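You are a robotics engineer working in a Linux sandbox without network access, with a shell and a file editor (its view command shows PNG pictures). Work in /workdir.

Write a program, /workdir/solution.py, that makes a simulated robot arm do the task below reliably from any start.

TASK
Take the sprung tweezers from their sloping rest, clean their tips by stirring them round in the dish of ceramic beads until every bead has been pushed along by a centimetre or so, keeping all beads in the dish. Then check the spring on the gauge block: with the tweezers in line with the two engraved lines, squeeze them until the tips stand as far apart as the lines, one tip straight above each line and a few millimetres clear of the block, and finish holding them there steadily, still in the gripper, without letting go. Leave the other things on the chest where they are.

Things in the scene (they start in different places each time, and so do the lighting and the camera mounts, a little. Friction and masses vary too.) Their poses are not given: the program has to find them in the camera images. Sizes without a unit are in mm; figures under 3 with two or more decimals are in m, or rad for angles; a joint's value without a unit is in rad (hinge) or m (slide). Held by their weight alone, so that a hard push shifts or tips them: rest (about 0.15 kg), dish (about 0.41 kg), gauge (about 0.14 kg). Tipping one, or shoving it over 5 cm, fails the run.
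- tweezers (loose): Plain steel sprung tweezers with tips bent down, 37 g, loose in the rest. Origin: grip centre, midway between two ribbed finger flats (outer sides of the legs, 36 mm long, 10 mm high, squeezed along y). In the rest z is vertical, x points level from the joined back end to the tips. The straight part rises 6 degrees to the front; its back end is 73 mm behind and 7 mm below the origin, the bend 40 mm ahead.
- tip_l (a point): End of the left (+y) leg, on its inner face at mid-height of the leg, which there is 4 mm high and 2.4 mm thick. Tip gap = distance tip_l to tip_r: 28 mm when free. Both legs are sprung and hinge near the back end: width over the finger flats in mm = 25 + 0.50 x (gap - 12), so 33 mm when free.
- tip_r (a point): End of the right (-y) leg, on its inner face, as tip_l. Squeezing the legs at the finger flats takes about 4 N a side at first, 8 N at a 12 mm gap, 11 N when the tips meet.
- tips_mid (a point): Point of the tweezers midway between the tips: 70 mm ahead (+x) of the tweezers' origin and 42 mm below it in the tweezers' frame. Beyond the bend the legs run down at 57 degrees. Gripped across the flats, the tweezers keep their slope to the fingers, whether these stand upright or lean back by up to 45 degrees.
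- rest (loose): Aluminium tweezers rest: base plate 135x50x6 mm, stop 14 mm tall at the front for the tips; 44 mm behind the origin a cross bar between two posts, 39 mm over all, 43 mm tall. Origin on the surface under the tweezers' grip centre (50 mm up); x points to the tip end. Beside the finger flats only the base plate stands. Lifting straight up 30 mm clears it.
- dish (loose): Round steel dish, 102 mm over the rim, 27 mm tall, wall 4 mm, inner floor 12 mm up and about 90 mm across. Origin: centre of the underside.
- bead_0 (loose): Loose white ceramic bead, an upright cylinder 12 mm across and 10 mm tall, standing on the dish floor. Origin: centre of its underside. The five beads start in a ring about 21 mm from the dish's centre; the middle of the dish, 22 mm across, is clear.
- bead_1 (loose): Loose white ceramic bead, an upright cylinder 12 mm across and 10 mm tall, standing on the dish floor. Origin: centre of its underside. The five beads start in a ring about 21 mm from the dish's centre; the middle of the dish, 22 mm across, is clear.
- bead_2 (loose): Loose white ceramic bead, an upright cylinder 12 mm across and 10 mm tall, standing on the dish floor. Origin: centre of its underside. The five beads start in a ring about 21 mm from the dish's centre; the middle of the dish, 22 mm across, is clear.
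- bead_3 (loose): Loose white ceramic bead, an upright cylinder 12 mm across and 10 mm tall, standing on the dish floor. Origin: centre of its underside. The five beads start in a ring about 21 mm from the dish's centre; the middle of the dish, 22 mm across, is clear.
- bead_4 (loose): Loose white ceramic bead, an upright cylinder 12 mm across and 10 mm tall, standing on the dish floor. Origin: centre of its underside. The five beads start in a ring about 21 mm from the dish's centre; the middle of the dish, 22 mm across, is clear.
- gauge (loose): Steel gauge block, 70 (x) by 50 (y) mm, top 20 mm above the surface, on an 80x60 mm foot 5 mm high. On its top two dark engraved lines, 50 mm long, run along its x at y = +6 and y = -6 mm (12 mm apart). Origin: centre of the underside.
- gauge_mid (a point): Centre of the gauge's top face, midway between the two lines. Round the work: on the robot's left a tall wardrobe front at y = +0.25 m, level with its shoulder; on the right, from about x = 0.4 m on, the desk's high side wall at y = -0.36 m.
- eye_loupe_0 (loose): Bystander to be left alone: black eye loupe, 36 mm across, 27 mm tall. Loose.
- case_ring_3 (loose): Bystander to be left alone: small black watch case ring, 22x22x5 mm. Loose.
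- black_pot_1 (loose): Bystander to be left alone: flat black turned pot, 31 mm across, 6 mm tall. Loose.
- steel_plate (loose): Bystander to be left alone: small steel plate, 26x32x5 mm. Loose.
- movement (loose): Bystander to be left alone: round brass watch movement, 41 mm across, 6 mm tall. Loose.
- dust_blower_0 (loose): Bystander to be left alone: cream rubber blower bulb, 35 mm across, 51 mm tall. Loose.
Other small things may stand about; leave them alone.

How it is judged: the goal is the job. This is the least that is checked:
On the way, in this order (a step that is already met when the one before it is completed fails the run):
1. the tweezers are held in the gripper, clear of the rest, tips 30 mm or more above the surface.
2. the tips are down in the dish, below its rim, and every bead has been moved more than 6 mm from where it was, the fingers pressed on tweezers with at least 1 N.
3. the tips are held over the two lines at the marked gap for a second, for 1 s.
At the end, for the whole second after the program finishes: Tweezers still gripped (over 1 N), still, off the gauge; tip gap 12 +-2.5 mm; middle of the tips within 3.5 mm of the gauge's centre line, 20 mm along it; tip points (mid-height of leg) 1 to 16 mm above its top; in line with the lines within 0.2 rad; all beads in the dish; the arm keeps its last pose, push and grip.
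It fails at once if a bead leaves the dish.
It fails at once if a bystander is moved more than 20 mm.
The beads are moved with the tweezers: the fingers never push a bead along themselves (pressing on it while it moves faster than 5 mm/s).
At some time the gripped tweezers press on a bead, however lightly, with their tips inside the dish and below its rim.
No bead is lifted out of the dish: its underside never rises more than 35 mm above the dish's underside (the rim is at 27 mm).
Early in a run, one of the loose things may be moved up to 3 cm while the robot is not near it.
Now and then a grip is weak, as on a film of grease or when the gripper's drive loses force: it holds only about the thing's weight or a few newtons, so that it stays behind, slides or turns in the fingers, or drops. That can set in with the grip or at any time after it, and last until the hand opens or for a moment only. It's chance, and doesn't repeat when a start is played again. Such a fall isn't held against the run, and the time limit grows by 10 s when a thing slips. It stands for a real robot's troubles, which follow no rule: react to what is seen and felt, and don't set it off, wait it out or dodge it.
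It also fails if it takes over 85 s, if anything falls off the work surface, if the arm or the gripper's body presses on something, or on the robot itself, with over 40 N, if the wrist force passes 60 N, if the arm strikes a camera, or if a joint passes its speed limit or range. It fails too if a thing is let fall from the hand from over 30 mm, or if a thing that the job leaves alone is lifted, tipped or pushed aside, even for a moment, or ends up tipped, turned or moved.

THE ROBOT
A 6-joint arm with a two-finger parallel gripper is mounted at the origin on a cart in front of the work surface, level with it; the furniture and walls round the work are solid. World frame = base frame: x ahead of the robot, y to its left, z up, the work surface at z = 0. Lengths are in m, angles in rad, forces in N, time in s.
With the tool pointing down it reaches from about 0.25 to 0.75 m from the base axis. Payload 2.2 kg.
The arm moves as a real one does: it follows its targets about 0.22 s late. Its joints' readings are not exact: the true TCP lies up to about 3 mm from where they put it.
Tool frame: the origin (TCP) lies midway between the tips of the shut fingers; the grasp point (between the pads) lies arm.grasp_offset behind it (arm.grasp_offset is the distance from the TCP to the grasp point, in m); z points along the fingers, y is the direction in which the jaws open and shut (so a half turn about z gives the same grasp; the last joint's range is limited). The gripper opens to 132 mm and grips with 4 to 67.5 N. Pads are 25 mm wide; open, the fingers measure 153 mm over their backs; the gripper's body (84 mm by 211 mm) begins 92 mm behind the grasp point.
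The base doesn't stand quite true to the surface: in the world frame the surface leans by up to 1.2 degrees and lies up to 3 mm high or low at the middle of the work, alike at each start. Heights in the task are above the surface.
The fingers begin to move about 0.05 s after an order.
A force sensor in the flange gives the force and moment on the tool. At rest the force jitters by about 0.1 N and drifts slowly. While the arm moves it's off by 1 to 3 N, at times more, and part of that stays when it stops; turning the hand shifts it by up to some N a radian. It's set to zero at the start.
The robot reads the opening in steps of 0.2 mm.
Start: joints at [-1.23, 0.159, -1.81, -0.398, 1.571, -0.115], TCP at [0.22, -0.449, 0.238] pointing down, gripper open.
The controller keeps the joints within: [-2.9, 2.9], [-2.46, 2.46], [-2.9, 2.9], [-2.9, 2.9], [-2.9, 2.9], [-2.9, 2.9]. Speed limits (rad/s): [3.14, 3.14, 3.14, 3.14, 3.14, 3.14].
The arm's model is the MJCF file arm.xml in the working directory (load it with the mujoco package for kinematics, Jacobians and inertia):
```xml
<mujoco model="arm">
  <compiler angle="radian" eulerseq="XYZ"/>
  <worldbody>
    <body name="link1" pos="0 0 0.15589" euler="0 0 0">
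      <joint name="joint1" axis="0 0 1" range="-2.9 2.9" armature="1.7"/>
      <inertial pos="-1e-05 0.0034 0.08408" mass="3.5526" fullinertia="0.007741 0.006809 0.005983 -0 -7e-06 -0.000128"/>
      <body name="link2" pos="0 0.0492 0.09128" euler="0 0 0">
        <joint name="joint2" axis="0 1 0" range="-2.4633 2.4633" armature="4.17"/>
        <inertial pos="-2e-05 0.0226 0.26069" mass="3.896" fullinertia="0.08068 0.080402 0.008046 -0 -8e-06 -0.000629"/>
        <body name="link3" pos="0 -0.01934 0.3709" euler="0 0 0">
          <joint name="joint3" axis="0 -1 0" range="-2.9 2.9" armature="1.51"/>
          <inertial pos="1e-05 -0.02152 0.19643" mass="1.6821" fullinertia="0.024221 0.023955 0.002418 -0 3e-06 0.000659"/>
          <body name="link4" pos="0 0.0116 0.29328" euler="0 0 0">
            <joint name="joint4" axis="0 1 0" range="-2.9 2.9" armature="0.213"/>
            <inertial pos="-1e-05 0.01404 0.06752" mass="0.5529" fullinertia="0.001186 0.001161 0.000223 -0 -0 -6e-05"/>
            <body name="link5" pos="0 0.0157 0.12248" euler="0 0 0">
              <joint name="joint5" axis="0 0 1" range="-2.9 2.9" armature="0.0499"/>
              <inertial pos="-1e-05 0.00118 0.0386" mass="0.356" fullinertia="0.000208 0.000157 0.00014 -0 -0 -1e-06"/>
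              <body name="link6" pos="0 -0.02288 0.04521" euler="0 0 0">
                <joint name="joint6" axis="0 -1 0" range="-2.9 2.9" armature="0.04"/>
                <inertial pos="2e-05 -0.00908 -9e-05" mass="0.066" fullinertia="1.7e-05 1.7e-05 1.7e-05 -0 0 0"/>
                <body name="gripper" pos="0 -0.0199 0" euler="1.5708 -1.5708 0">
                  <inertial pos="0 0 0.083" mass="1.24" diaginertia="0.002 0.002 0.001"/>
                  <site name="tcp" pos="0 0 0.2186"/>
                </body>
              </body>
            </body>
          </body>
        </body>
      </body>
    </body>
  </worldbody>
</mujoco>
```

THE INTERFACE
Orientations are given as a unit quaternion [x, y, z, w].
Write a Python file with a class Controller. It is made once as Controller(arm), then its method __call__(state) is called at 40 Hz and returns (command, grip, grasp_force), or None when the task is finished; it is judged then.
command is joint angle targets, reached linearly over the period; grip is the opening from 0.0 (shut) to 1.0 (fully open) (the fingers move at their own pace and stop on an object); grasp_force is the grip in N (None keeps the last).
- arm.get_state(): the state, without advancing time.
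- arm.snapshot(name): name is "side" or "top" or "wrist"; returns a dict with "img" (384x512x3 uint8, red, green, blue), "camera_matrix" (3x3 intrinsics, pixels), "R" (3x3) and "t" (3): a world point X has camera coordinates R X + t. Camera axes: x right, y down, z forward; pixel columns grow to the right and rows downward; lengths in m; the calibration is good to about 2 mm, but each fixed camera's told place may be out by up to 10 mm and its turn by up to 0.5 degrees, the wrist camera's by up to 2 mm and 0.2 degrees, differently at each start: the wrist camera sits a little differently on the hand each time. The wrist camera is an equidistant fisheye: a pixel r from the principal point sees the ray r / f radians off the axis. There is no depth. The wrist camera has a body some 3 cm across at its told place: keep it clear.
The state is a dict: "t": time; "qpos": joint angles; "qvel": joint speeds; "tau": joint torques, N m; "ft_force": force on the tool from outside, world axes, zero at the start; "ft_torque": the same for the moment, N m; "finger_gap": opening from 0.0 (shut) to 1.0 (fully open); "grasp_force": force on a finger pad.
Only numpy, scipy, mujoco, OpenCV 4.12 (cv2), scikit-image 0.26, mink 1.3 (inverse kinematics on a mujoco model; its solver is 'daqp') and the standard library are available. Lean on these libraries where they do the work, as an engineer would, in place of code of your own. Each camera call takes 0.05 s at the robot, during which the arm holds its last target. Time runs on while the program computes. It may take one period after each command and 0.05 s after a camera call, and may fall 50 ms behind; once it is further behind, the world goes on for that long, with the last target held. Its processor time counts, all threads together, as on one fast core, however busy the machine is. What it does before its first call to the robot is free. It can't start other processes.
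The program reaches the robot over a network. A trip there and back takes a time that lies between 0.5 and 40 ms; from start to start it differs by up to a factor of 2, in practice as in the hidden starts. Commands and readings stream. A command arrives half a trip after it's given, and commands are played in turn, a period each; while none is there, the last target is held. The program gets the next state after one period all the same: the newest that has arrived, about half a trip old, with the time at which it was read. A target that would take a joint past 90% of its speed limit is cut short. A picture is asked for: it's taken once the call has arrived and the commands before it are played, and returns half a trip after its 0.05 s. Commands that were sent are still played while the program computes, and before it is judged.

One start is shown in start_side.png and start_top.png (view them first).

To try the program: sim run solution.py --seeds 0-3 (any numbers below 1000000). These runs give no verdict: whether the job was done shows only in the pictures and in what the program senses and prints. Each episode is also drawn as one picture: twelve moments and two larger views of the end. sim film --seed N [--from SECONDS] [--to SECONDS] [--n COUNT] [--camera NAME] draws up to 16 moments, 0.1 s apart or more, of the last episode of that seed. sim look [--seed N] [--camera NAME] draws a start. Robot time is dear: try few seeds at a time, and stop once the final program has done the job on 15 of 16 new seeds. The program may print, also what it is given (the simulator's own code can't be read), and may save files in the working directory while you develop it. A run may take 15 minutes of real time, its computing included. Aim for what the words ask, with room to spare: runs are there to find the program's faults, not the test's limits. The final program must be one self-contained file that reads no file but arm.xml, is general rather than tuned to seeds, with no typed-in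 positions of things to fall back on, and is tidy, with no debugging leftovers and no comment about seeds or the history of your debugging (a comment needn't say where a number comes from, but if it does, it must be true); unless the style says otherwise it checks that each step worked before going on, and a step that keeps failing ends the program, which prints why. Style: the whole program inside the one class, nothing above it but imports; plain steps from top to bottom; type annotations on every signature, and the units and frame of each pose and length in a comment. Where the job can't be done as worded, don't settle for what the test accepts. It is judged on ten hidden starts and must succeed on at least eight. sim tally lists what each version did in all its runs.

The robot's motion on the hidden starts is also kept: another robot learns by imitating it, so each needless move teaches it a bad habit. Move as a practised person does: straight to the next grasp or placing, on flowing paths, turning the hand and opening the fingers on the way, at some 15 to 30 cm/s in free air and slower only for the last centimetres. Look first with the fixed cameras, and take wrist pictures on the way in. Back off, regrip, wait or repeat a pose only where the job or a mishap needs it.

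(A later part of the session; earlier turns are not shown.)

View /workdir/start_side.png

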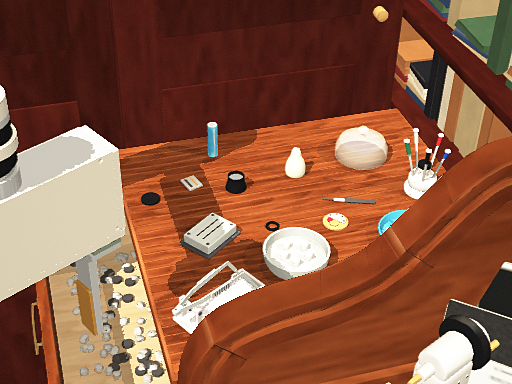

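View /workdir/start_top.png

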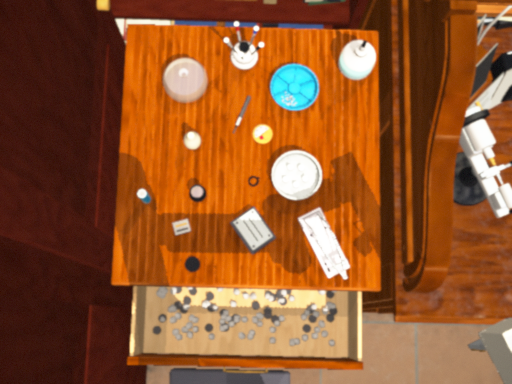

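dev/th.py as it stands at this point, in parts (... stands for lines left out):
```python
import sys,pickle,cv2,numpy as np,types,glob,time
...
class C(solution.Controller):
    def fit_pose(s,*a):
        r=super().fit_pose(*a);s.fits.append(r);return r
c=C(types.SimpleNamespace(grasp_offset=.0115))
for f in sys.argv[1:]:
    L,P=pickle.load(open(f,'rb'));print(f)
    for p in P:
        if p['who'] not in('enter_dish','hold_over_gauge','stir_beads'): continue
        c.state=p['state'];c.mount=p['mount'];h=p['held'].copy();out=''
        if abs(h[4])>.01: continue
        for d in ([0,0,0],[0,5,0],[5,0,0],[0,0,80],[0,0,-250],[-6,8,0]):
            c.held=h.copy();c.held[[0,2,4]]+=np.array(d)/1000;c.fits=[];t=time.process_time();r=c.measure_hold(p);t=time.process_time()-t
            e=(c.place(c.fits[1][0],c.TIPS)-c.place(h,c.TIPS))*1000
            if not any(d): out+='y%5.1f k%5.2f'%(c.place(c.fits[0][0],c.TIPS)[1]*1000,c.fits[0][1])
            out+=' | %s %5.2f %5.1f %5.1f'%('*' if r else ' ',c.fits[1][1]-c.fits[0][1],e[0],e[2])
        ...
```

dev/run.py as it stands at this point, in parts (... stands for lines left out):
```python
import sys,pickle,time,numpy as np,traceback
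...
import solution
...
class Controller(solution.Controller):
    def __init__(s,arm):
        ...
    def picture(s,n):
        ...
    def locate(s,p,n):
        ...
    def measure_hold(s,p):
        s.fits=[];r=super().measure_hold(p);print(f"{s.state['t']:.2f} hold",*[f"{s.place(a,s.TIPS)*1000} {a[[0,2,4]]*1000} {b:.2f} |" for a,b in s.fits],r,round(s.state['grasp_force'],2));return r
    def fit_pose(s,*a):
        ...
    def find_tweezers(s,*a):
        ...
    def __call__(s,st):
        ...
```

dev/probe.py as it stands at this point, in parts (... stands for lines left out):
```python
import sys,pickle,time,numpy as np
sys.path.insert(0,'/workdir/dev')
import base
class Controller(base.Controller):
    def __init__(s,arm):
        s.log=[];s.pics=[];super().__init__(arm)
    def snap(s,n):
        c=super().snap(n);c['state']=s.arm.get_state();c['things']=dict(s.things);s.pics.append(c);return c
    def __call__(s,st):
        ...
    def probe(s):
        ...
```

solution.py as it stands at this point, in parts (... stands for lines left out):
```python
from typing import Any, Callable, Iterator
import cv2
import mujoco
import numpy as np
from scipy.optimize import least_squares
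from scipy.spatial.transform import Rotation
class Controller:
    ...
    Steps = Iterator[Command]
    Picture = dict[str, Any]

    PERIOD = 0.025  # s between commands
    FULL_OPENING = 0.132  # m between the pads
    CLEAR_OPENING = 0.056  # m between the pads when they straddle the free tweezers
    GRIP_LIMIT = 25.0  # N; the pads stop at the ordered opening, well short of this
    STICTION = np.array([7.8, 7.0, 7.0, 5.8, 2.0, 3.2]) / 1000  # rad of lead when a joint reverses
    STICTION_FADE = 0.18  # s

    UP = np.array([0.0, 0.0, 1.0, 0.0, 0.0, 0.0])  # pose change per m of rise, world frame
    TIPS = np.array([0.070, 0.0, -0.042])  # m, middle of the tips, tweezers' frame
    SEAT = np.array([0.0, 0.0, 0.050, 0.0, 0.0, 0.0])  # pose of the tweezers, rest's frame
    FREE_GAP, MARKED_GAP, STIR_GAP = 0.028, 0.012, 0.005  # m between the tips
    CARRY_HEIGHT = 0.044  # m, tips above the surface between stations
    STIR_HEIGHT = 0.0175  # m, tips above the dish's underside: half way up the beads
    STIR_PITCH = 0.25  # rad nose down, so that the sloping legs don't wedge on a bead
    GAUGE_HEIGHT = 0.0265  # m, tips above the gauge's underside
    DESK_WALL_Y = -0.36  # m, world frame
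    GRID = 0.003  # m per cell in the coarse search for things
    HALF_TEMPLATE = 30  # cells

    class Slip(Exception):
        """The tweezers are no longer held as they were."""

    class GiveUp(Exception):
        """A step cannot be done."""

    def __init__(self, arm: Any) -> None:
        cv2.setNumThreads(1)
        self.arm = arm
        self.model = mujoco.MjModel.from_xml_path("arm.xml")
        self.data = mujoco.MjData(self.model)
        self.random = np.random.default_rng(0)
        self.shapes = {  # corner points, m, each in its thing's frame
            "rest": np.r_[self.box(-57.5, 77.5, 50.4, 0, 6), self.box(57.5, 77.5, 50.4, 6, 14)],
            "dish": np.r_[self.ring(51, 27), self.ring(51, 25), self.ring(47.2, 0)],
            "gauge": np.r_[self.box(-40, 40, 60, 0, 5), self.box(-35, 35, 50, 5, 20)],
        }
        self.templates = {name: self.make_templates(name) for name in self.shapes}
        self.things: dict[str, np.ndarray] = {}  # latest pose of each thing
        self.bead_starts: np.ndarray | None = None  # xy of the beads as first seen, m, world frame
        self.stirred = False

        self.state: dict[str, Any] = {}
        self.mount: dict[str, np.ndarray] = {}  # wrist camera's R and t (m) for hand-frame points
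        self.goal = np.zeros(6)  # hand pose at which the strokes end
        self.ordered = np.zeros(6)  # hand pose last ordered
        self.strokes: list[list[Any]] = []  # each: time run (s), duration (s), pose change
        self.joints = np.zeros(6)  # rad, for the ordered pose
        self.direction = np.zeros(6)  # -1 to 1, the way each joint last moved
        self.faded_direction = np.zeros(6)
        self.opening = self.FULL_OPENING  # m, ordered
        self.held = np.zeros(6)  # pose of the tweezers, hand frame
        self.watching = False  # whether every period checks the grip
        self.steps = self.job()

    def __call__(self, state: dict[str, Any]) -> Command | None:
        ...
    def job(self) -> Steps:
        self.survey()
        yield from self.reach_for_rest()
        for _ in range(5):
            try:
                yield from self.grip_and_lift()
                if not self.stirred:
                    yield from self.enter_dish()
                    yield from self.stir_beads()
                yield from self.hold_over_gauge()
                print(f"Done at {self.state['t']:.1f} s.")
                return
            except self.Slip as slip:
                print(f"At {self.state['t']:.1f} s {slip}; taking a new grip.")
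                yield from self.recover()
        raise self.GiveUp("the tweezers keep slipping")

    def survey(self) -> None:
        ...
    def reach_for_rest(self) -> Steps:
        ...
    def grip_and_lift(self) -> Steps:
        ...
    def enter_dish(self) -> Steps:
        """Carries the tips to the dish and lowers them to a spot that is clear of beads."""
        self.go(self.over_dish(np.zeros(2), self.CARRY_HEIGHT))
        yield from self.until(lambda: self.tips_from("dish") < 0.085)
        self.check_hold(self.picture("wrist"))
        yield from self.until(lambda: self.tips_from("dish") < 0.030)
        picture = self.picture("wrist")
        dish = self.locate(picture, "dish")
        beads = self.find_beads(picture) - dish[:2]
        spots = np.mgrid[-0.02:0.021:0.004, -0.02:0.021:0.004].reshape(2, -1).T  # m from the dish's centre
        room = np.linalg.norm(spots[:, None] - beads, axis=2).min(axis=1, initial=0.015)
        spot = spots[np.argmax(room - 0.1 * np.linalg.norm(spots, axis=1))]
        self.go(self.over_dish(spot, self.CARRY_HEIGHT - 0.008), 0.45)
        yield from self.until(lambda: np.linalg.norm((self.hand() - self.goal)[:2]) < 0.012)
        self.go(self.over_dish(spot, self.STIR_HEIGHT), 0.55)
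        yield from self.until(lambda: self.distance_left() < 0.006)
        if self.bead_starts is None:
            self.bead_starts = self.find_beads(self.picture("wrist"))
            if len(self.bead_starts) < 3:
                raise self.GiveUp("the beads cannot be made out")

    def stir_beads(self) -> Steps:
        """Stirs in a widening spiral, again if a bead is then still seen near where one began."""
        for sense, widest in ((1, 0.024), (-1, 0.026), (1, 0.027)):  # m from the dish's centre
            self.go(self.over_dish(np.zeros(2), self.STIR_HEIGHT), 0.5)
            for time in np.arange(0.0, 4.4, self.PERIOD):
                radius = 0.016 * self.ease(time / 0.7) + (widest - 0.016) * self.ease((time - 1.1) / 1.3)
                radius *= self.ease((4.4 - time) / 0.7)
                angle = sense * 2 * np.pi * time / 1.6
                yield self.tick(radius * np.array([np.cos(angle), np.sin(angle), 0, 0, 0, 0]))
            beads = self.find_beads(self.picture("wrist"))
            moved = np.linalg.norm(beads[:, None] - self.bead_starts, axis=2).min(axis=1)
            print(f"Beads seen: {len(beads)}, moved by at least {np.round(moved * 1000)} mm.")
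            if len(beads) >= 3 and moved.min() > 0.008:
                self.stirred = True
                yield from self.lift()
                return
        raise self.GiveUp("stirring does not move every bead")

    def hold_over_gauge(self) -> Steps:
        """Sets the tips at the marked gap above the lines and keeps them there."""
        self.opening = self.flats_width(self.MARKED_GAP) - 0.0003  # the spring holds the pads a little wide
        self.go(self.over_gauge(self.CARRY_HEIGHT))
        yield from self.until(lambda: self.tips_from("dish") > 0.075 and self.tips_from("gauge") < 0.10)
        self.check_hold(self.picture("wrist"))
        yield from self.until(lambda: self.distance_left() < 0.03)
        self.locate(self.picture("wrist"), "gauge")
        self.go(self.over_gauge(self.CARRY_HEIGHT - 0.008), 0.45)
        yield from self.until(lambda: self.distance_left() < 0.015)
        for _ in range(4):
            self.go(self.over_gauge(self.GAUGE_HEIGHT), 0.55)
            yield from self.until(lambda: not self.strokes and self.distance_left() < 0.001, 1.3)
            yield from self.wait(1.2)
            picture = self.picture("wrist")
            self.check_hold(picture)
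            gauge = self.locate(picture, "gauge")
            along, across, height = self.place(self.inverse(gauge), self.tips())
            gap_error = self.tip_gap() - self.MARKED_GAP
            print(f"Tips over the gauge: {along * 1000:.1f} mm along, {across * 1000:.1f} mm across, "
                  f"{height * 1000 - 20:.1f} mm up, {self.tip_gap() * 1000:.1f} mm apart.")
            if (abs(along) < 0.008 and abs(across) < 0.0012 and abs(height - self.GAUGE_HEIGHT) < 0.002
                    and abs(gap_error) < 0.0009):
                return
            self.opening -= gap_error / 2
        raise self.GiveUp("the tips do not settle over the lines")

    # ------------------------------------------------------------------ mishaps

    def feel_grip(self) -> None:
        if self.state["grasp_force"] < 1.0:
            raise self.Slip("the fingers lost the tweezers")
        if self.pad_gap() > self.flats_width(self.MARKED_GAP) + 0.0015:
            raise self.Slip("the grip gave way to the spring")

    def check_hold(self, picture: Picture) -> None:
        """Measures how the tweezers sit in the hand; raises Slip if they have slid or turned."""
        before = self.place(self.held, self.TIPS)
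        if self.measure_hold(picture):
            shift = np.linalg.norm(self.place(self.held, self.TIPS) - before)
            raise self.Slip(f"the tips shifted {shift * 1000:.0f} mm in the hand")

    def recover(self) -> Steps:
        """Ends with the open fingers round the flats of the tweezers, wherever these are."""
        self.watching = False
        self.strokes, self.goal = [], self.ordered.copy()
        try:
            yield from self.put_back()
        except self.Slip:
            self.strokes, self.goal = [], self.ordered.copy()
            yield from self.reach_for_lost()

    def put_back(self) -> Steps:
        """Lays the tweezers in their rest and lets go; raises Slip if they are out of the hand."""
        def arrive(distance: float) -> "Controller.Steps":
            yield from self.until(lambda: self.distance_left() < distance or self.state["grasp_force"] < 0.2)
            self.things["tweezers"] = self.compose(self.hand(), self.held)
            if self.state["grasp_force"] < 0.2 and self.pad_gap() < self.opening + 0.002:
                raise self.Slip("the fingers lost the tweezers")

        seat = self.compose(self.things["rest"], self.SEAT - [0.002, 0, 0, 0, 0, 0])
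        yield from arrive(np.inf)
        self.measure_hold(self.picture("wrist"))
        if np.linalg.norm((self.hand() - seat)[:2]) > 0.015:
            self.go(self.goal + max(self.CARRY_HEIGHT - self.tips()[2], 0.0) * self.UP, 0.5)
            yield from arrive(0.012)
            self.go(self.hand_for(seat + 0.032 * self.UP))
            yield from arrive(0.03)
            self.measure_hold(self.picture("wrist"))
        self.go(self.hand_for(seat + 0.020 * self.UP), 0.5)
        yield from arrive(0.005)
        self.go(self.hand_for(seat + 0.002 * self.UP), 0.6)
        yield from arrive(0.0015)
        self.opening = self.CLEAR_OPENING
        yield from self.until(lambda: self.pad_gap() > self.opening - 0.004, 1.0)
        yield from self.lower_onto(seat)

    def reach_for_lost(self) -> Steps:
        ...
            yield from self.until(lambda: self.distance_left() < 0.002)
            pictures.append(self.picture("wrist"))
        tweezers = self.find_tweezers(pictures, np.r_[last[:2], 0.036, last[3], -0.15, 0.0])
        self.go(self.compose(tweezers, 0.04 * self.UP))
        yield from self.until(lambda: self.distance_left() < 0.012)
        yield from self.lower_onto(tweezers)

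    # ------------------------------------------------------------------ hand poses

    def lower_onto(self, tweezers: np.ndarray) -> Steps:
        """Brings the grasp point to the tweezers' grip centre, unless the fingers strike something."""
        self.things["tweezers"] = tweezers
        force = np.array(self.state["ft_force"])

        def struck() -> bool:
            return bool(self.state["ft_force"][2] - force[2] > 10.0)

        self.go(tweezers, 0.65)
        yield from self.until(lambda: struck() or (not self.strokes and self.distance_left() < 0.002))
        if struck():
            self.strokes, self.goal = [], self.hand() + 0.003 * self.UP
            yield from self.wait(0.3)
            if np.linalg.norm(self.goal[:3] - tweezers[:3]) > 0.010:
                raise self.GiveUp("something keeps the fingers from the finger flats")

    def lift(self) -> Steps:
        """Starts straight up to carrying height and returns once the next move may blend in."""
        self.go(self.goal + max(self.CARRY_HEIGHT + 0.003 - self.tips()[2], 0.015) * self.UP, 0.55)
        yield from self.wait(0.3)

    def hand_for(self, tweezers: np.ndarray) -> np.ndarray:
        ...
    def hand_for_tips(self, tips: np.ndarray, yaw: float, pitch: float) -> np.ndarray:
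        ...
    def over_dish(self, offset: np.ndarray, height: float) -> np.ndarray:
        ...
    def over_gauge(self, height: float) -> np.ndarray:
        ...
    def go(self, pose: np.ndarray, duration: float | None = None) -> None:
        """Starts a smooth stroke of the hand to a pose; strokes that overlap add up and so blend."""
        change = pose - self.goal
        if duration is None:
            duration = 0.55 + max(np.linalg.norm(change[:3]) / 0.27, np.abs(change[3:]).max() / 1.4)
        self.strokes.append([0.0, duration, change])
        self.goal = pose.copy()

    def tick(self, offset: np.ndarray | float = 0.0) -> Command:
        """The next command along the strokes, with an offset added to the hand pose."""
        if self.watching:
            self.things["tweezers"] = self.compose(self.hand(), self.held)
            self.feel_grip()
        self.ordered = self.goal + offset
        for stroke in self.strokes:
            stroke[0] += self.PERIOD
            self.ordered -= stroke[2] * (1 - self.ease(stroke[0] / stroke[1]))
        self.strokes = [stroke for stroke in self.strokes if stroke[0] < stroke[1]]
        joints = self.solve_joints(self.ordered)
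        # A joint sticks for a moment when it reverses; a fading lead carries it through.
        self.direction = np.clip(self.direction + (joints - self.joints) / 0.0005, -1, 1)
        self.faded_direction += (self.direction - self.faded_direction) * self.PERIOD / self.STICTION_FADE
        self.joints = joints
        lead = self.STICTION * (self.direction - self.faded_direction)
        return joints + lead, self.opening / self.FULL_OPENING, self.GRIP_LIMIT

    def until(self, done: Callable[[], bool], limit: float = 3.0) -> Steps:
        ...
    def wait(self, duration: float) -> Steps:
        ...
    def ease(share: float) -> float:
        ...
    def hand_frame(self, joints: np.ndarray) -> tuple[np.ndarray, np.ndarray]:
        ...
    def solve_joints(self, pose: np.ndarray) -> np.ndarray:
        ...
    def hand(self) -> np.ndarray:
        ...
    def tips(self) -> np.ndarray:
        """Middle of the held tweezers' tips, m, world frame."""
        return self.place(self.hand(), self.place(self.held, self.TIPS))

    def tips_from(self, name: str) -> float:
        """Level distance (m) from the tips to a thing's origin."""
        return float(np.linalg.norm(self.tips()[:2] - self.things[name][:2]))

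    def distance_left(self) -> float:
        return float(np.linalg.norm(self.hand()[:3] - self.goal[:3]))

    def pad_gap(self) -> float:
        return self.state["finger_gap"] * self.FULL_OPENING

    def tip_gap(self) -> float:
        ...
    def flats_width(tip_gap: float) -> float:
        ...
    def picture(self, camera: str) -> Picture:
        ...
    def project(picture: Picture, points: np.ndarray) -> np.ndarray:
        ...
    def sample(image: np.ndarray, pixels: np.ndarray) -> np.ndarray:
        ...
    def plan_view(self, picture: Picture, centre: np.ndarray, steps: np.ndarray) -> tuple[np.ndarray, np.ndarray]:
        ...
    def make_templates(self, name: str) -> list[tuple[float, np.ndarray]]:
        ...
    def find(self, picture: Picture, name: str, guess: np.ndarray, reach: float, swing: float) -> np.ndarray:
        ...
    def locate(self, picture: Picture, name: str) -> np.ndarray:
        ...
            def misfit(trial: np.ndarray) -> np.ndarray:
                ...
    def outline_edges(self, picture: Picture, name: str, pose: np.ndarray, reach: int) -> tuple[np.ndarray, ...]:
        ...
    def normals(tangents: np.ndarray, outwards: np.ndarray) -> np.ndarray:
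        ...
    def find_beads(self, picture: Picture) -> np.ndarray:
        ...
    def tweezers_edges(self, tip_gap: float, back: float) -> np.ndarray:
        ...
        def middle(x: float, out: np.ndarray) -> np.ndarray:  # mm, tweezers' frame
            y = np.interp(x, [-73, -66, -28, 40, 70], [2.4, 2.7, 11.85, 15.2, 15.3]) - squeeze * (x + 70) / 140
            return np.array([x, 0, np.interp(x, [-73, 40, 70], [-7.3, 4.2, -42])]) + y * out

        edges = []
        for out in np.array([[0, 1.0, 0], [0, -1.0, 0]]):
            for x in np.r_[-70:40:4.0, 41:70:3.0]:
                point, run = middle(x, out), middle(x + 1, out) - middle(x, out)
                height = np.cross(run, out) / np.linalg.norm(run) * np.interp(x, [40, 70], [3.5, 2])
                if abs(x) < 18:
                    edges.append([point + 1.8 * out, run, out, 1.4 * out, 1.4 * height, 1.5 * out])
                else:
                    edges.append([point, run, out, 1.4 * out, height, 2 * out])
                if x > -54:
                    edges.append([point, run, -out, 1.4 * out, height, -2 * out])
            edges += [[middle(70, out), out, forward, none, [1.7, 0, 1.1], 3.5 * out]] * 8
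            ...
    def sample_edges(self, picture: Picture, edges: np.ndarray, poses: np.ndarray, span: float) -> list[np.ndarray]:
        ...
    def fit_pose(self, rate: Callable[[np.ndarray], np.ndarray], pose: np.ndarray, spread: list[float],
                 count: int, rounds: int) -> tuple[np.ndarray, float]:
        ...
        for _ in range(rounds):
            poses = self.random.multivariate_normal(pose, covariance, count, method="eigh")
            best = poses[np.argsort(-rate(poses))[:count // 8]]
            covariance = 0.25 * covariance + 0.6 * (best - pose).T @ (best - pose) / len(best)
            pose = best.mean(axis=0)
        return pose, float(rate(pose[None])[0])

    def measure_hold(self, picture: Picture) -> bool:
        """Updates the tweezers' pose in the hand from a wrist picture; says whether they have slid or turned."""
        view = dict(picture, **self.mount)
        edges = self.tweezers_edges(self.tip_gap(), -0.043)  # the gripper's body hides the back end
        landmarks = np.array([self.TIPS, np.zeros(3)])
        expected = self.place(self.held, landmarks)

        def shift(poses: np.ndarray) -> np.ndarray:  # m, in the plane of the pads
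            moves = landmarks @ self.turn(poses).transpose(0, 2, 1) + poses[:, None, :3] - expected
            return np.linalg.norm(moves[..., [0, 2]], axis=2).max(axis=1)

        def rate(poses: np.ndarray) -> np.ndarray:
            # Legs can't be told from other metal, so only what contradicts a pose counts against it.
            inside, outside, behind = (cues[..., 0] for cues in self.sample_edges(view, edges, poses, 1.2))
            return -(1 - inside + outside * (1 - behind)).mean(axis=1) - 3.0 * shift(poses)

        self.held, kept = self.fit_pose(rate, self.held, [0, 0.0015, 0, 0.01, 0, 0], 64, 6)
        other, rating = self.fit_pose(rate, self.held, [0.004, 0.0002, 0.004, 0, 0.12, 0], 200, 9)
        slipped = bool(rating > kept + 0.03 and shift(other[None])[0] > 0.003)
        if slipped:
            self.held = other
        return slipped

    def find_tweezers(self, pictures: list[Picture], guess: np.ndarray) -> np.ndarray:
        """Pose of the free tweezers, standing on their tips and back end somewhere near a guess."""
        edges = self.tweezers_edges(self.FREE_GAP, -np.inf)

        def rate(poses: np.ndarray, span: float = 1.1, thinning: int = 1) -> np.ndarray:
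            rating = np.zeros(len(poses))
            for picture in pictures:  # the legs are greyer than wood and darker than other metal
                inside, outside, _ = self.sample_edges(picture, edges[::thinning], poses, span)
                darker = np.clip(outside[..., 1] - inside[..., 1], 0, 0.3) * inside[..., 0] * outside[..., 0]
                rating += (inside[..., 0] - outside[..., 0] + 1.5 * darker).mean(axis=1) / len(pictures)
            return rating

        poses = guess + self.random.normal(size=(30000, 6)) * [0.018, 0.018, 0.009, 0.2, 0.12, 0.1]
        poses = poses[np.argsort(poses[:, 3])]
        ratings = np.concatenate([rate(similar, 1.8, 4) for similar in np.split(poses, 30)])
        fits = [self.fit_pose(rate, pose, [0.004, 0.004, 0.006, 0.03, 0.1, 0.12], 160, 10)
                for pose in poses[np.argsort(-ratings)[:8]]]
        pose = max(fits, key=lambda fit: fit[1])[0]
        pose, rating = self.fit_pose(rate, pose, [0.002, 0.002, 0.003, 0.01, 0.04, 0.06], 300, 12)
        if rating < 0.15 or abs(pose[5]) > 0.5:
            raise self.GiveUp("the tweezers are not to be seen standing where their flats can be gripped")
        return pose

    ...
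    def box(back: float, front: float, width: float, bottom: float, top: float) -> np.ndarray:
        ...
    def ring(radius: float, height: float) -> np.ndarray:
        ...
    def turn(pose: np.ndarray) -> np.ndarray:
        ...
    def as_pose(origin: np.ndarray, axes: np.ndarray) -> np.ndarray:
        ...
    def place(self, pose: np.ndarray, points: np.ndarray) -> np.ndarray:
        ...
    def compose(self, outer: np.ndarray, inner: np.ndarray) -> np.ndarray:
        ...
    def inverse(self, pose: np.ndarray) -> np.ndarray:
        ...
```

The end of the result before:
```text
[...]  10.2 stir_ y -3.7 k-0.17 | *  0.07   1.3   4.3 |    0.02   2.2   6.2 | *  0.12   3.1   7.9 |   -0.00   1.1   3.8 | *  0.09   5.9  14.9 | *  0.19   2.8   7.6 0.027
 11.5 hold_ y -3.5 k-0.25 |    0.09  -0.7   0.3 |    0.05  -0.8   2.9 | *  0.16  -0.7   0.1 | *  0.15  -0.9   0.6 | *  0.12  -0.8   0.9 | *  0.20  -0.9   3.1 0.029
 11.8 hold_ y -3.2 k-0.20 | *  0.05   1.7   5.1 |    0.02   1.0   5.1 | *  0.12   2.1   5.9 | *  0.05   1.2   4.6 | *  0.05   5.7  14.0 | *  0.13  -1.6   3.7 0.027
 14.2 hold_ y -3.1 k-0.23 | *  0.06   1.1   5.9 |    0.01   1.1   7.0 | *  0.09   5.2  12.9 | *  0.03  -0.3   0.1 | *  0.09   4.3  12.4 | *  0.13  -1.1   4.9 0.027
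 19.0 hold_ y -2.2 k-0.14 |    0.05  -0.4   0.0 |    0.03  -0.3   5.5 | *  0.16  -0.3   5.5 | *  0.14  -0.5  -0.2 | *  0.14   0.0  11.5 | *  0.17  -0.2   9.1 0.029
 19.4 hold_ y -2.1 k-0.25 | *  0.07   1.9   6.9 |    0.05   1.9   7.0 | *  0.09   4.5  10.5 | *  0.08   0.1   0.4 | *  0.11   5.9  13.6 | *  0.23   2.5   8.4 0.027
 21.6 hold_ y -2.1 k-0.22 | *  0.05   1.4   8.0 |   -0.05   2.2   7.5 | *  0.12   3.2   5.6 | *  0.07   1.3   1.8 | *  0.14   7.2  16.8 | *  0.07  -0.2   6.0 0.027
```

```bash
cd /workdir; python - <<'E'
s=open('solution.py').read()
s=s.replace("[1.7, 0, 1.1], 3.5","[0.9, 0, 1.1], 3.5")
s=s.replace("""        def rate(poses: np.ndarray) -> np.ndarray:
            # Legs""","""        def rate(poses: np.ndarray, span: float = 1.6) -> np.ndarray:
            # Legs""")
s=s.replace("""self.sample_edges(view, edges, poses, 1.2))
            return -(1 - inside + outside * (1 - behind)).mean(axis=1) - 3.0 * shift(poses)
""","""self.sample_edges(view, edges, poses, span))
            doubt = np.maximum(0.7 - inside, 0) + np.maximum(outside - behind - 0.3, 0)
            return -doubt.mean(axis=1) - 1.0 * shift(poses)
""")
s=s.replace("""        self.held, kept = self.fit_pose(rate, self.held, [0, 0.0015, 0, 0.01, 0, 0], 64, 6)
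""","""        self.held, _ = self.fit_pose(lambda poses: rate(poses, 0.5), self.held, [0, 0.0015, 0, 0.01, 0, 0], 64, 6)
        kept = rate(self.held[None])[0]
        self.kept=kept
""")
open('solution.py','w').write(s)
E
sed -i 's/c.fits\[0\]\[1\]/c.kept/g; s/%5.2f %5.1f %5.1f/%5.3f %5.1f %5.1f/' dev/th.py; OMP_NUM_THREADS=1 python dev/th.py data/r_*
```

```text
data/r_21777389_537.pkl
  4.6 enter y -4.5 k-0.03 |   0.020  -0.5   0.4 |   0.021   0.4   2.9 | * 0.218 -49.1  -6.2 | * 0.085  -1.1  -1.0 | * 0.150  34.6  71.8 | * 0.139  -0.1   2.0 0.029
  5.0 enter y -4.5 k-0.06 |   0.020  -0.8   0.3 |   0.042   1.5   5.1 | * 0.105   0.7   3.2 |   0.014  -3.8  -4.8 | * 0.092   4.6  11.7 | * 0.086  -0.6   0.8 0.031
  5.7 enter y -4.3 k-0.06 |   0.039  -0.7   0.6 |   0.042   1.7   5.9 | * 0.134   0.9   3.6 |   0.030  -3.2  -3.5 | * 0.113   4.9  12.8 | * 0.154   1.6   5.9 0.029
 10.2 stir_ y -4.4 k-0.06 |   0.040  -0.4   0.2 |   0.042   1.6   5.4 | * 0.136   1.0   3.1 |   0.034  -3.9  -4.9 | * 0.104   4.9  12.8 | * 0.149   1.6   5.6 0.029
 11.4 hold_ y -4.0 k-0.05 |   0.013  -0.6   0.9 |   0.023   0.1   2.5 | * 0.144   0.4   3.0 | * 0.079  -0.7   0.3 | * 0.170   0.6   3.4 | * 0.133  -0.5   1.2 0.029
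 11.7 hold_ y -4.0 k-0.01 |   0.003  -0.8  -1.0 |   0.052   1.0   3.2 | * 0.179   0.3   1.1 |   0.000  -3.4  -5.5 | * 0.187   0.9   3.0 | * 0.159   0.7   2.8 0.027
 14.2 hold_ y -4.1 k-0.03 |   0.012  -0.8   0.8 |   0.022   1.5   5.3 | * 0.071   0.5   3.5 |   0.021  -4.2  -5.1 | * 0.050   5.4  13.7 | * 0.068   1.9   6.0 0.029
data/r_21778741_711.pkl
  4.7 enter y -2.1 k-0.01 |   -0.000  -0.0   0.1 |   0.025   0.8   2.4 | * 0.175   0.7   1.7 | * 0.077  -0.8  -1.5 | * 0.158   0.9   2.8 | * 0.156   0.1   1.1 0.029
  5.0 enter y -2.0 k-0.05 |   0.006   0.4   1.6 |   0.032   1.7   4.3 | * 0.106   0.9   2.6 |   -0.004  -2.3  -4.7 | * 0.079   3.7   8.3 | * 0.104   1.2   3.3 0.028
  5.8 enter y -2.2 k-0.02 |   0.006  -0.3   0.3 |   0.045   2.2   5.5 | * 0.131   1.2   3.2 |   0.005  -3.3  -5.3 | * 0.107   5.6  12.8 | * 0.154   2.4   5.8 0.029
 10.3 stir_ y -2.2 k-0.02 |   0.004  -0.1  -0.0 |   0.045   2.0   5.0 | * 0.132   1.1   2.6 |   0.009  -3.3  -5.1 | * 0.096   5.9  13.9 | * 0.121   4.0   9.0 0.030
 14.8 stir_ y -2.2 k-0.02 |   0.004  -0.1   0.0 |   0.046   2.1   5.2 | * 0.131   1.2   2.6 |   0.004  -3.2  -5.0 | * 0.108   5.8  13.1 | * 0.153   2.1   5.1 0.027
 16.0 hold_ y -1.8 k-0.02 |   0.004  -0.0   1.0 | * 0.036   0.5   2.1 | * 0.115   0.6   2.1 | * 0.079  -0.9  -1.2 | * 0.117   0.7   2.4 | * 0.133   0.4   1.7 0.029
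 16.4 hold_ y -1.8 k-0.03 |   0.011   0.3   0.9 | * 0.043   0.7   2.0 | * 0.157   0.5   1.3 | * 0.058   0.5   1.4 | * 0.150   0.4   1.3 | * 0.131   0.7   2.3 0.029
 18.7 hold_ y -1.5 k-0.02 |   0.004   0.3   1.3 |   0.033   2.6   6.1 | * 0.073   2.0   4.7 |   0.024   0.2   0.2 | * 0.048   5.9  13.7 | * 0.081   2.6   6.1 0.027
data/r_21783160_905.pkl
  4.5 enter y -0.8 k-0.04 |   0.019  -0.7   0.4 |   0.014   0.3   3.2 | * 0.106  -1.7   5.6 |   0.010  -3.8  -5.0 | * 0.133   0.4   9.5 | * 0.063  -1.1  12.0 0.029
 10.5 enter y  0.6 k-0.02 |   0.006  -0.7   1.4 | * 0.045   1.8   9.2 |   0.006   0.4  -3.2 | * 0.036  -2.2  -1.2 | * 0.114   1.3  22.7 | * 0.043  -7.3   0.9 0.029
 14.1 enter y -0.3 k-0.02 |   0.012  -1.8   0.8 |   0.003   0.2   5.2 | * 0.121  -1.2   2.4 |   0.010  -4.4  -4.4 | * 0.126   1.5  13.5 | * 0.049  -1.7   7.5 0.027
 14.5 enter y -0.7 k-0.03 |   0.001  -0.9   0.2 |   0.004   1.0   5.8 |   0.009   0.9   3.6 |   0.002  -2.7  -4.8 |   0.008   9.0  18.0 | * 0.031  -0.8   3.2 0.030
 15.3 enter y -1.1 k-0.03 |   0.010  -1.8  -0.4 |   0.017  -2.3  -1.2 | * 0.043   3.0   2.2 |   0.012  -2.8  -2.7 |   0.006   8.7  18.2 |   0.028  -2.1  -0.7 0.029
 19.7 stir_ y -1.1 k-0.03 |   0.006  -1.6  -0.3 |   0.009  -1.5   0.5 | * 0.048  -0.2   3.3 |   0.012  -6.6  -5.7 |   0.007   9.6  18.7 |   0.019  -4.4   2.3 0.027
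 20.9 hold_ y -0.4 k-0.05 |   0.025   1.2   1.2 | * 0.066   1.5   1.9 | * 0.139   1.0   0.8 | * 0.087   0.4  -0.2 | * 0.175   1.3   1.6 | * 0.210   1.4   1.9 0.029
 21.2 hold_ y -0.1 k-0.04 |   0.020   2.2   2.6 | * 0.072   4.2   7.4 | * 0.102   3.1   4.7 | * 0.035   1.3   1.0 | * 0.105   7.0  13.9 | * 0.120   5.2   9.6 0.029
 23.6 hold_ y -0.3 k-0.05 |   0.028   1.2   1.1 |   0.074   2.6   4.3 | * 0.101   2.1   2.8 | * 0.050   0.4  -0.4 | * 0.103   6.2  12.1 | * 0.116   3.2   5.4 0.027
data/r_21786021_815.pkl
  4.6 enter y -3.9 k-0.06 |   0.042  -1.1   0.3 |   0.026   0.3   2.9 | * 0.234  -0.5   1.4 | * 0.107  -1.3  -0.1 | * 0.216   0.3   3.1 | * 0.228   0.1   2.9 0.029
  5.0 enter y -3.7 k-0.05 |   0.034  -0.6   1.2 |   0.042   1.7   6.1 | * 0.149   0.8   4.1 |   0.035  -3.1  -3.3 | * 0.108   4.9  13.0 | * 0.143   1.7   6.2 0.028
  5.7 enter y -4.0 k-0.04 |   0.025  -0.3   0.5 |   0.041   1.9   5.5 | * 0.137   0.9   2.9 |   0.026  -3.1  -4.5 | * 0.114   5.3  13.7 | * 0.158   2.0   5.6 0.027
 10.2 stir_ y -3.8 k-0.05 |   0.031  -0.4   0.3 |   0.043   1.6   5.2 | * 0.141   1.0   3.0 |   0.033  -3.3  -4.3 | * 0.112   5.4  13.5 | * 0.159   1.9   5.7 0.030
 11.5 hold_ y -3.6 k-0.06 |   0.015  -0.5   0.2 |   0.019   0.5   2.9 | * 0.148   0.2   1.8 | * 0.088  -0.8  -0.2 | * 0.168   0.7   4.0 | * 0.155   0.2   2.6 0.030
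 11.8 hold_ y -3.3 k-0.06 |   0.034   0.3   1.5 |   0.033   2.1   5.4 | * 0.075   0.0   2.4 | * 0.038  -0.8  -0.4 | * 0.061   4.7  11.8 | * 0.064  -3.2   1.8 0.027
 14.2 hold_ y -3.1 k-0.08 |   0.033  -0.8   0.4 |   0.019   1.7   5.8 | * 0.094   0.6   2.9 | * 0.038  -2.2  -2.1 | * 0.058   1.8  10.5 | * 0.066  -8.0  -1.7 0.029
 19.0 hold_ y -2.4 k-0.03 |   0.007   0.1   1.7 |   0.020   0.9   3.4 | * 0.251 -29.4 -20.3 | * 0.215 -28.2 -16.0 | * 0.103   0.4  12.0 | * 0.173 -27.9  -8.8 0.030
 19.4 hold_ y -2.3 k-0.07 |   0.016   3.4   7.8 | * 0.044   3.7   8.3 | * 0.061   2.3   6.4 | * 0.051   1.4   4.2 | * 0.060   6.9  16.0 | * 0.079  -4.7   2.9 0.028
 21.6 hold_ y -1.5 k-0.04 |   -0.001   5.1  11.3 |   0.012  -0.6   4.7 | * 0.079   6.7  14.6 | * 0.047   5.2  11.5 | * 0.101   3.0  11.8 | * 0.075   3.9  13.5 0.030
```

```bash
cd /workdir; python - <<'E'
s=open('solution.py').read()
def rep(a,b):
    global s
    assert s.count(a)==1,a
    s=s.replace(a,b)
def between(a,b,new):
    global s
    i=s.index(a);j=s.index(b,i);s=s[:i]+new+s[j:]
rep("[7.8, 7.0, 7.0, 5.8, 2.0, 3.2]","[7.0, 6.6, 6.6, 5.5, 1.8, 2.9]")
rep("STIR_HEIGHT = 0.0175","STIR_HEIGHT = 0.018")
rep("""        self.watching = False  # whether""","""        self.regripped = False  # whether the grip is a new one that no picture has measured yet
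        self.watching = False  # whether""")
rep('''print(f"At {self.state['t']:.1f} s {slip}; taking a new grip.")''','''print(f"At {self.state['t']:.1f} s {slip}.")''')
rep("""        yield from self.until(lambda: self.tips_from("dish") < 0.085)
        self.check_hold(self.picture("wrist"))
""","""        yield from self.until(lambda: self.tips_over_wood() or self.tips_from("dish") < 0.060)
        self.held = self.check_hold(self.picture("wrist"))
""")
between("        for sense, widest in","            beads = self.find_beads(self.picture","""        for sense, widest in ((1, 0.025), (-1, 0.026), (1, 0.027)):  # m from the dish's centre
            self.go(self.over_dish(np.zeros(2), self.STIR_HEIGHT), 0.5)
            heading = self.turn(self.goal * [0, 0, 0, 1, 0, 0])
            for time in np.arange(0.0, 4.6, self.PERIOD):
                radius = 0.017 * self.ease(time / 0.7) + (widest - 0.017) * self.ease((time - 1.1) / 1.3)
                radius *= self.ease((4.6 - time) / 0.7)
                angle = sense * 2 * np.pi * time / 1.8
                # The tips reach least far at their front, so the round is drawn out that way.
                offset = radius * np.array([1.08 * np.cos(angle) + 0.06, 0.98 * np.sin(angle), 0.0])
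                yield self.tick(np.r_[heading @ offset, 0, 0, 0])
""")
rep("""        yield from self.until(lambda: self.tips_from("dish") > 0.075 and self.tips_from("gauge") < 0.10)
        self.check_hold(self.picture("wrist"))
""","""        yield from self.until(lambda: self.tips_over_wood() or self.tips_from("gauge") < 0.040)
        self.held = self.check_hold(self.picture("wrist"))
""")
rep("abs(across) < 0.0012","abs(across) < 0.0015")
between("    def feel_grip(","    # ------------------------------------------------------------------ hand poses",'''    def hand_empty(self) -> bool:
        return self.state["grasp_force"] < 1.0 and self.pad_gap() < self.opening + 0.002

    def grip_weak(self) -> bool:
        return self.state["grasp_force"] < 3.0 or self.pad_gap() > self.flats_width(self.MARKED_GAP) + 0.0015

    def check_hold(self, picture: Picture) -> np.ndarray:
        """The tweezers' pose in the hand frame; raises Slip if they have slid or turned."""
        held, slipped = self.measure_hold(picture)
        self.regripped = False
        if slipped:
            raise self.Slip("the tweezers have shifted in the hand")
        return held

    def recover(self) -> Steps:
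        """Ends with the fingers round the tweezers' flats again, wherever these have got to."""
        self.watching = False
        self.halt()
        try:
            yield from self.put_back()
        except self.Slip:
            print("The tweezers are out of the hand; looking for them.")
            self.halt()
            yield from self.reach_for_lost()

    def put_back(self) -> Steps:
        """Lays the tweezers in their rest and lets go, unless the grip proves sound on lifting them clear."""
        seat = self.compose(self.things["rest"], self.SEAT - [0.002, 0, 0, 0, 0, 0])  # just short of the stop
        yield from self.carry_until(lambda: True)
        if np.linalg.norm((self.hand() - seat)[:2]) > 0.015:
            self.go(self.goal + max(self.CARRY_HEIGHT - self.tips()[2], 0.0) * self.UP, 0.5)
            yield from self.carry_until(lambda: self.distance_left() < 0.012)
            self.held, slipped = self.measure_hold(self.picture("wrist"))
            if not (slipped or self.shifted or self.grip_weak()):
                return
            self.go(self.hand_for(seat + 0.036 * self.UP))
            yield from self.carry_until(lambda: self.tips_over_wood() or self.distance_left() < 0.02)
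        self.held, _ = self.measure_hold(self.picture("wrist"))
        self.go(self.hand_for(seat + 0.025 * self.UP), 0.6)
        yield from self.carry_until(lambda: self.distance_left() < 0.005)
        force = self.state["ft_force"][2]
        self.go(self.hand_for(seat + 0.002 * self.UP), 0.9)
        yield from self.carry_until(lambda: self.distance_left() < 0.002 or self.state["ft_force"][2] > force + 4.0)
        self.halt(self.hand())
        self.opening = self.CLEAR_OPENING
        yield from self.until(lambda: self.pad_gap() > self.opening - 0.004, 1.0)
        self.regripped = True
        yield from self.lower_onto(seat)

    def carry_until(self, done: Callable[[], bool]) -> Steps:
        """Goes on with a doubtful grip; raises Slip if the tweezers fall."""
        yield from self.until(lambda: done() or self.hand_empty())
        self.things["tweezers"] = self.compose(self.hand(), self.held)
        if self.hand_empty():
            raise self.Slip("the fingers lost the tweezers")

    def reach_for_lost(self) -> Steps:
        """Looks down from two places at where the tweezers were lost and reaches for them."""
        last = self.things["tweezers"]
        above = np.r_[last[:2], 0.125, last[3], 0.0, 0.0]
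        self.go(self.goal + (above[2] - self.goal[2]) * self.UP, 0.7)
        yield from self.wait(0.45)
        self.opening = self.CLEAR_OPENING
        pictures = []
        for left in (0.05, 0.0):  # m, hand frame
            self.go(self.compose(above, np.array([-0.02, left, 0, 0, 0, 0])))
            yield from self.until(lambda: self.distance_left() < 0.003)
            pictures.append(self.picture("wrist"))
        tweezers = self.find_tweezers(pictures, np.r_[last[:2], 0.036, last[3], -0.15, 0.0])
        self.regripped = True
        self.go(self.compose(tweezers, 0.04 * self.UP))
        yield from self.until(lambda: self.distance_left() < 0.012)
        yield from self.lower_onto(tweezers)

''')
rep("""            raise self.Slip("the tweezers have shifted in the hand")""","""            self.held = held
            raise self.Shift("the tweezers have shifted in the hand")""")
rep('''    class GiveUp(''','''    class Shift(Slip):
        """The tweezers have been seen to slide or turn between the pads."""

    class GiveUp(''')
rep("yield from self.recover()","yield from self.recover(isinstance(slip, self.Shift))")
rep("def recover(self)","def recover(self, shifted: bool)");rep("yield from self.put_back()","yield from self.put_back(shifted)")
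rep("def put_back(self)","def put_back(self, shifted: bool)");rep("self.shifted or","shifted or")
between("        force = np.array(self.state","    def lift(",'''        force = self.state["ft_force"][2]

        def struck() -> bool:
            return bool(self.state["ft_force"][2] > force + 8.0)

        self.go(tweezers, 0.65)
        yield from self.until(lambda: struck() or (not self.strokes and self.distance_left() < 0.0025), 1.5)
        if struck():
            self.halt(self.hand() + 0.002 * self.UP)
            yield from self.wait(0.3)
            if np.linalg.norm(self.goal[:3] - tweezers[:3]) > 0.010:
                raise self.GiveUp("something keeps the fingers from the finger flats")

''')
rep("self.tips()[2], 0.015)","self.tips()[2], 0.0)")
rep('''    def tick(self''','''    def halt(self, pose: np.ndarray | None = None) -> None:
        """Drops the strokes and stops at the hand pose last ordered, or eases back to one just passed."""
        self.strokes, self.goal = [], self.ordered.copy()
        if pose is not None:
            self.go(pose, 0.15)

    def tick(self''')
rep("""            self.feel_grip()
""","""            if self.grip_weak():
                raise self.Slip("the grip gave way")
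""")
rep('''    def distance_left(''','''    def tips_over_wood(self) -> bool:
        """Whether the wrist camera sees the tips against bare wood, clear of the metal things."""
        tips, lens = self.tips(), self.place(self.hand(), -self.mount["R"].T @ self.mount["t"])
        behind = tips + (tips - lens) * (tips[2] - 0.015) / (lens[2] - tips[2])  # m, world frame
        for name, corners in self.shapes.items():
            local = self.place(self.inverse(self.things[name]), behind)
            if cv2.pointPolygonTest(cv2.convexHull(corners[:, :2].astype(np.float32)), local[:2], True) > -0.006:
                return False
        return True

    def distance_left(''')
between("    def measure_hold(","    def find_tweezers(",'''    def measure_hold(self, picture: Picture) -> tuple[np.ndarray, bool]:
        """The tweezers' pose in the hand frame, from a wrist picture, and whether they have slid or turned."""
        view = dict(picture, **self.mount)
        edges = self.tweezers_edges(self.tip_gap(), -0.043)  # the gripper's body hides the back end
        landmarks = np.array([self.TIPS, np.zeros(3)])

        def shift(poses: np.ndarray, start: np.ndarray) -> np.ndarray:  # m, in the plane of the pads
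            moves = landmarks @ self.turn(poses).transpose(0, 2, 1) + poses[:, None, :3] - self.place(start, landmarks)
            return np.linalg.norm(moves[..., [0, 2]], axis=2).max(axis=1)

        def rate(poses: np.ndarray, start: np.ndarray, span: float) -> np.ndarray:
            # Legs can't be told from other metal, so only what contradicts a pose counts against it.
            inside, outside, behind = (cues[..., 0] for cues in self.sample_edges(view, edges, poses, span))
            doubt = np.maximum(0.7 - inside, 0) + np.maximum(outside - behind - 0.3, 0)
            off_pads = np.hypot(poses[:, 0], poses[:, 2]) > 0.018
            return -doubt.mean(axis=1) - shift(poses, start) - off_pads

        # Sideways the pads hold them, so what shows there is the camera's seating on the hand.
        spread = [0.003 if self.regripped else 0.0, 0.0015, 0, 0.01, 0, 0]
        kept, _ = self.fit_pose(lambda poses: rate(poses, self.held, 0.5), self.held, spread, 96, 6)
        moved, rating = self.fit_pose(lambda poses: rate(poses, kept, 1.6), kept, [0.004, 0, 0.004, 0, 0.12, 0], 200, 9)
        if rating > rate(kept[None], kept, 1.6)[0] + 0.045 and shift(moved[None], kept)[0] > 0.003:
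            return moved, True
        return kept, False

''')
open('solution.py','w').write(s)
r=open('dev/run.py').read().replace("for a,b in s.fits],r,","for a,b in s.fits],r[1],s.tips_over_wood(),")
open('dev/run.py','w').write(r)
E
cat > dev/mis.py <<'E'
import sys,os,json,numpy as np
sys.path.insert(0,'/workdir/dev')
import run
# emulated mishaps: (kind, phase, delay)
class Controller(run.Controller):
    def __init__(s,arm):
        super().__init__(arm);s.plan=None;s.t0=None;s.on=None;s.over=False;s.phase=None
    def survey(s):
        super().survey();plans=json.load(open('/workdir/dev/plans.json'))
        for k in range(99):
            try: os.close(os.open(f'/workdir/data/lock{k}',os.O_CREAT|os.O_EXCL));break
            except FileExistsError: pass
        s.plan=plans[k%len(plans)];print('PLAN',s.plan)
    def grip_and_lift(s): s.phase='grip';yield from super().grip_and_lift()
    def enter_dish(s): s.phase='enter';yield from super().enter_dish()
    def stir_beads(s): s.phase='stir';yield from super().stir_beads()
    def hold_over_gauge(s): s.phase='gauge';yield from super().hold_over_gauge()
    def __call__(s,st):
        if s.on and not s.over and s.plan[0]=='drop':
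            st=dict(st,finger_gap=s.opening/.132,grasp_force=0.) if st['grasp_force']<.5 else st
        r=super().__call__(st)
        if r is None: return r
        kind,phase,delay=s.plan
        if s.t0 is None and s.phase==phase: s.t0=st['t']
        if s.t0 is not None and s.on is None and st['t']>=s.t0+delay: s.on=st['t'];print('MISHAP',st['t'])
        if s.on and not s.over:
            if s.opening>.05: s.over=True
            elif kind=='drop': return r[0],.037/.132,r[2]
            elif kind=='weak': return r[0],r[1],4.
            elif kind=='blip':
                if st['t']<s.on+.2: return r[0],r[1],4.
        return r
E
echo '[["drop","stir",2.0],["weak","stir",2.0],["drop","gauge",0.9],["drop","enter",0.05]]' > dev/plans.json; rm -f data/lock*; sim run dev/mis.py --seeds 20-23
```

```text
seed 20: ran (23.97 s)
  peaks (forces smoothed over 0.04 s; joint_speed as a share of its limit): {'wrist_N': 1.85, 'joint_speed': 0.28}
  printed:
    PLAN ['weak', 'stir', 2.0]
    2.31 rest [ 454.  -196.2    1.8  548.5]
    4.42 hold [ 69.9  -2.9 -42.6] [-0.  -0.5  0.6] -0.15 | [ 70.6  -2.9 -43. ] [ 0.4 -1.3 -4.2] -0.04 | False False 10.88
    4.65 dish [496.7 -66.1  -0.7   9.8]
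    MISHAP 7.5833
    At 7.6 s the grip gave way.
    8.16 hold [ 69.9  -3.4 -42.6] [-0.  -0.5  0.6] -0.19 | [ 72.8  -3.5 -39.8] [ -0.6  -4.1 -86.5] -0.03 | True False 3.99
    9.09 hold [ 72.8  -2.8 -39.8] [ -0.6  -4.1 -86.5] -0.09 | [ 71.8  -2.7 -41.9] [  0.6  -1.9 -27.5] -0.01 | False True 3.99
    12.85 hold [ 71.9  -1.5 -42.1] [ 1.8 -0.3 -1.8] -0.15 | [ 72.3  -1.5 -42.1] [ 2.  -0.6 -7. ] -0.04 | False True 11.39
    13.08 dish [496.7 -66.1  -0.6  17.1]
    Beads seen: 5, moved by at least [19. 11. 25. 28. 18.] mm.
    19.59 hold [ 71.9  -1.4 -42.1] [ 1.8 -0.3 -1.8] -0.13 | [ 72.   -1.4 -42.1] [ 2.  -0.2 -0.8] -0.03 | False True 7.92
    19.98 gauge [ 635.  -178.9    0.7  519.3]
    22.57 hold [ 71.9  -1.3 -42.1] [ 1.8 -0.3 -1.8] -0.17 | [ 72.8  -1.3 -40.7] [ 2.8  1.3 -0.1] -0.02 | False False 7.92
    22.57 gauge [ 635.4 -178.6    0.4  518.5]
    Tips over the gauge: -0.4 mm along, -0.2 mm across, 6.9 mm up, 11.7 mm apart.
    Done at 22.6 s.
    /workdir/data/r_22019962_858.pkl
seed 21: ran (12.22 s, 0.67 s of it while the program computed)
  peaks (forces smoothed over 0.04 s; joint_speed as a share of its limit): {'wrist_N': 1.97, 'joint_speed': 0.26}
  printed:
    PLAN ['drop', 'stir', 2.0]
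    2.40 rest [ 472.3 -192.7    0.3  373.3]
    4.50 hold [ 69.8  -3.2 -42.6] [-0.2 -0.6  0.8] -0.24 | [ 69.9  -3.2 -41.7] [-0.1  0.3 -0.1] -0.04 | False True 10.64
    4.97 dish [506.2 -39.   -0.9  39.2]
    MISHAP 7.6833
    At 7.8 s the grip gave way.
    The tweezers are out of the hand; looking for them.
    found [502.7 -79.1  17.1 432.8 -80.5 826.2] [0.18, 0.17, 0.17, 0.15, 0.16, 0.18, 0.17, 0.17, 0.21]
    Stopped at 10.2 s: the tweezers are not to be seen standing where their flats can be gripped.
    /workdir/data/r_22011123_382.pkl
seed 22: ran (29.41 s, 0.66 s of it while the program computed)
  peaks (forces smoothed over 0.04 s; joint_speed as a share of its limit): {'wrist_N': 18.36, 'joint_speed': 0.33}
  printed:
    PLAN ['drop', 'enter', 0.05]
    2.33 rest [ 457.3 -203.    -0.8  601.7]
    MISHAP 3.9417
    At 4.1 s the grip gave way.
    4.07 hold [ 70.    0.1 -42.6] [-0.  -0.5  0.5] -0.03 | [ 77.4   0.2 -40.1] [   2.3   -8.2 -138.8] -0.01 | False False 6.69
    The tweezers are out of the hand; looking for them.
    found [ 456.2 -201.5   57.3  630.5 -150.8 -123.8] [0.25, 0.22, 0.28, 0.28, 0.25, 0.23, 0.28, 0.24, 0.29]
    10.05 hold [ 59.1  -1.1 -43. ] [-10.8  -0.9   1.3] -0.27 | [ 30.9  -0.3 -57.2] [-11.9  12.3 477.8] -0.22 | True True 10.57
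    At 10.1 s the tweezers have shifted in the hand.
    10.61 hold [ 30.9  -2.8 -57.2] [-11.9  12.3 477.8] -0.37 | [ 43.   -2.9 -54. ] [ -6.4  11.  380.2] -0.25 | True True 10.58
    10.61 hold [ 43.  -3. -54.] [ -6.4  11.  380.2] -0.37 | [ 42.8  -3.  -54.2] [ -6.5  10.8 380.9] -0.25 | False True 10.58
    15.00 hold [ 71.1  -2.2 -41.6] [ 1.1  0.4 -0.2] -0.43 | [ 84.6  -2.1 -29.9] [   5.9   -8.3 -272. ] -0.33 | True True 12.86
    At 15.0 s the tweezers have shifted in the hand.
    15.23 hold [ 84.6  -1.2 -29.9] [   5.9   -8.3 -272. ] -0.37 | [ 91.4  -1.2 -10.4] [  12.9   11.9 -264.2] -0.27 | True False 12.86
    15.87 hold [ 91.4  -0.5 -10.4] [  12.9   11.9 -264.2] -0.43 | [ 91.   -0.5 -15.3] [  13.8   11.2 -210.2] -0.24 | False True 12.86
    19.65 hold [ 79.6  -0.6 -42.6] [ 9.5 -0.7 -1.4] -0.29 | [ 79.4  -0.6 -49.1] [12.  -3.1 57.8] -0.03 | True True 12.71
    At 19.6 s the tweezers have shifted in the hand.
    19.96 hold [ 79.4  -0.6 -49.1] [12.  -3.1 57.8] -0.21 | [ 80.9  -0.6 -47.7] [12.9 -2.7 44.3] -0.06 | False False 12.71
    20.57 hold [ 79.4  -0.5 -49.1] [12.  -3.1 57.8] -0.22 | [ 79.2  -0.5 -51.2] [12.1 -4.8 63.9] -0.03 | False True 12.71
    24.55 hold [ 68.8  -2.  -42.1] [-1.2 -0.1  0.7] -0.40 | [ 81.1  -2.  -31.4] [  8.5   5.9 -66.1] -0.19 | True True 12.72
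    At 24.6 s the tweezers have shifted in the hand.
    24.78 hold [ 81.1  -0.9 -31.4] [  8.5   5.9 -66.1] -0.28 | [ 81.8  -1.  -46.1] [15.1  1.  73.9] -0.08 | True False 12.73
    25.39 hold [ 81.8  -0.8 -46.1] [15.1  1.  73.9] -0.29 | [ 80.8  -0.8 -50.5] [14.2 -3.3 76.1] -0.03 | False True 12.73
    Stopped at 28.1 s: the tweezers keep slipping.
    /workdir/data/r_22027179_1034.pkl
seed 23: ran (17.96 s, 0.65 s of it while the program computed)
  peaks (forces smoothed over 0.04 s; joint_speed as a share of its limit): {'wrist_N': 49.27, 'joint_speed': 0.38}
  printed:
    PLAN ['drop', 'gauge', 0.9]
    2.37 rest [ 468.4 -192.4    1.9  382.7]
    4.45 hold [ 69.7  -3.3 -42.5] [-0.2 -0.5  0.7] -0.08 | [ 68.7  -3.3 -42.8] [-0.6  0.2 15.1] -0.03 | False True 10.87
    4.87 dish [ 637.  -155.5    1.7    9.1]
    Beads seen: 5, moved by at least [15. 13. 22. 18. 20.] mm.
    11.44 hold [ 69.8  -2.6 -42.5] [-0.2 -0.5  0.7] -0.16 | [ 69.7  -2.6 -42.3] [-0.2 -0.1  2. ] -0.01 | False True 7.9
    MISHAP 11.6333
    At 11.8 s the grip gave way.
    The tweezers are out of the hand; looking for them.
    found [506.2 -82.8  25.8 526.9 185.7 -77.3] [0.21, 0.13, 0.25, 0.18, 0.22, 0.11, 0.18, 0.13, 0.27]
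    Stopped at 16.6 s: something keeps the fingers from the finger flats.
    /workdir/data/r_22015873_602.pkl
seed 20 drawn, picture: /workdir/pics/film_17_20.png
seed 21 drawn, picture: /workdir/pics/film_17_21.png
seed 22 drawn, picture: /workdir/pics/film_17_22.png
seed 23 drawn, picture: /workdir/pics/film_17_23.png
4 run
```

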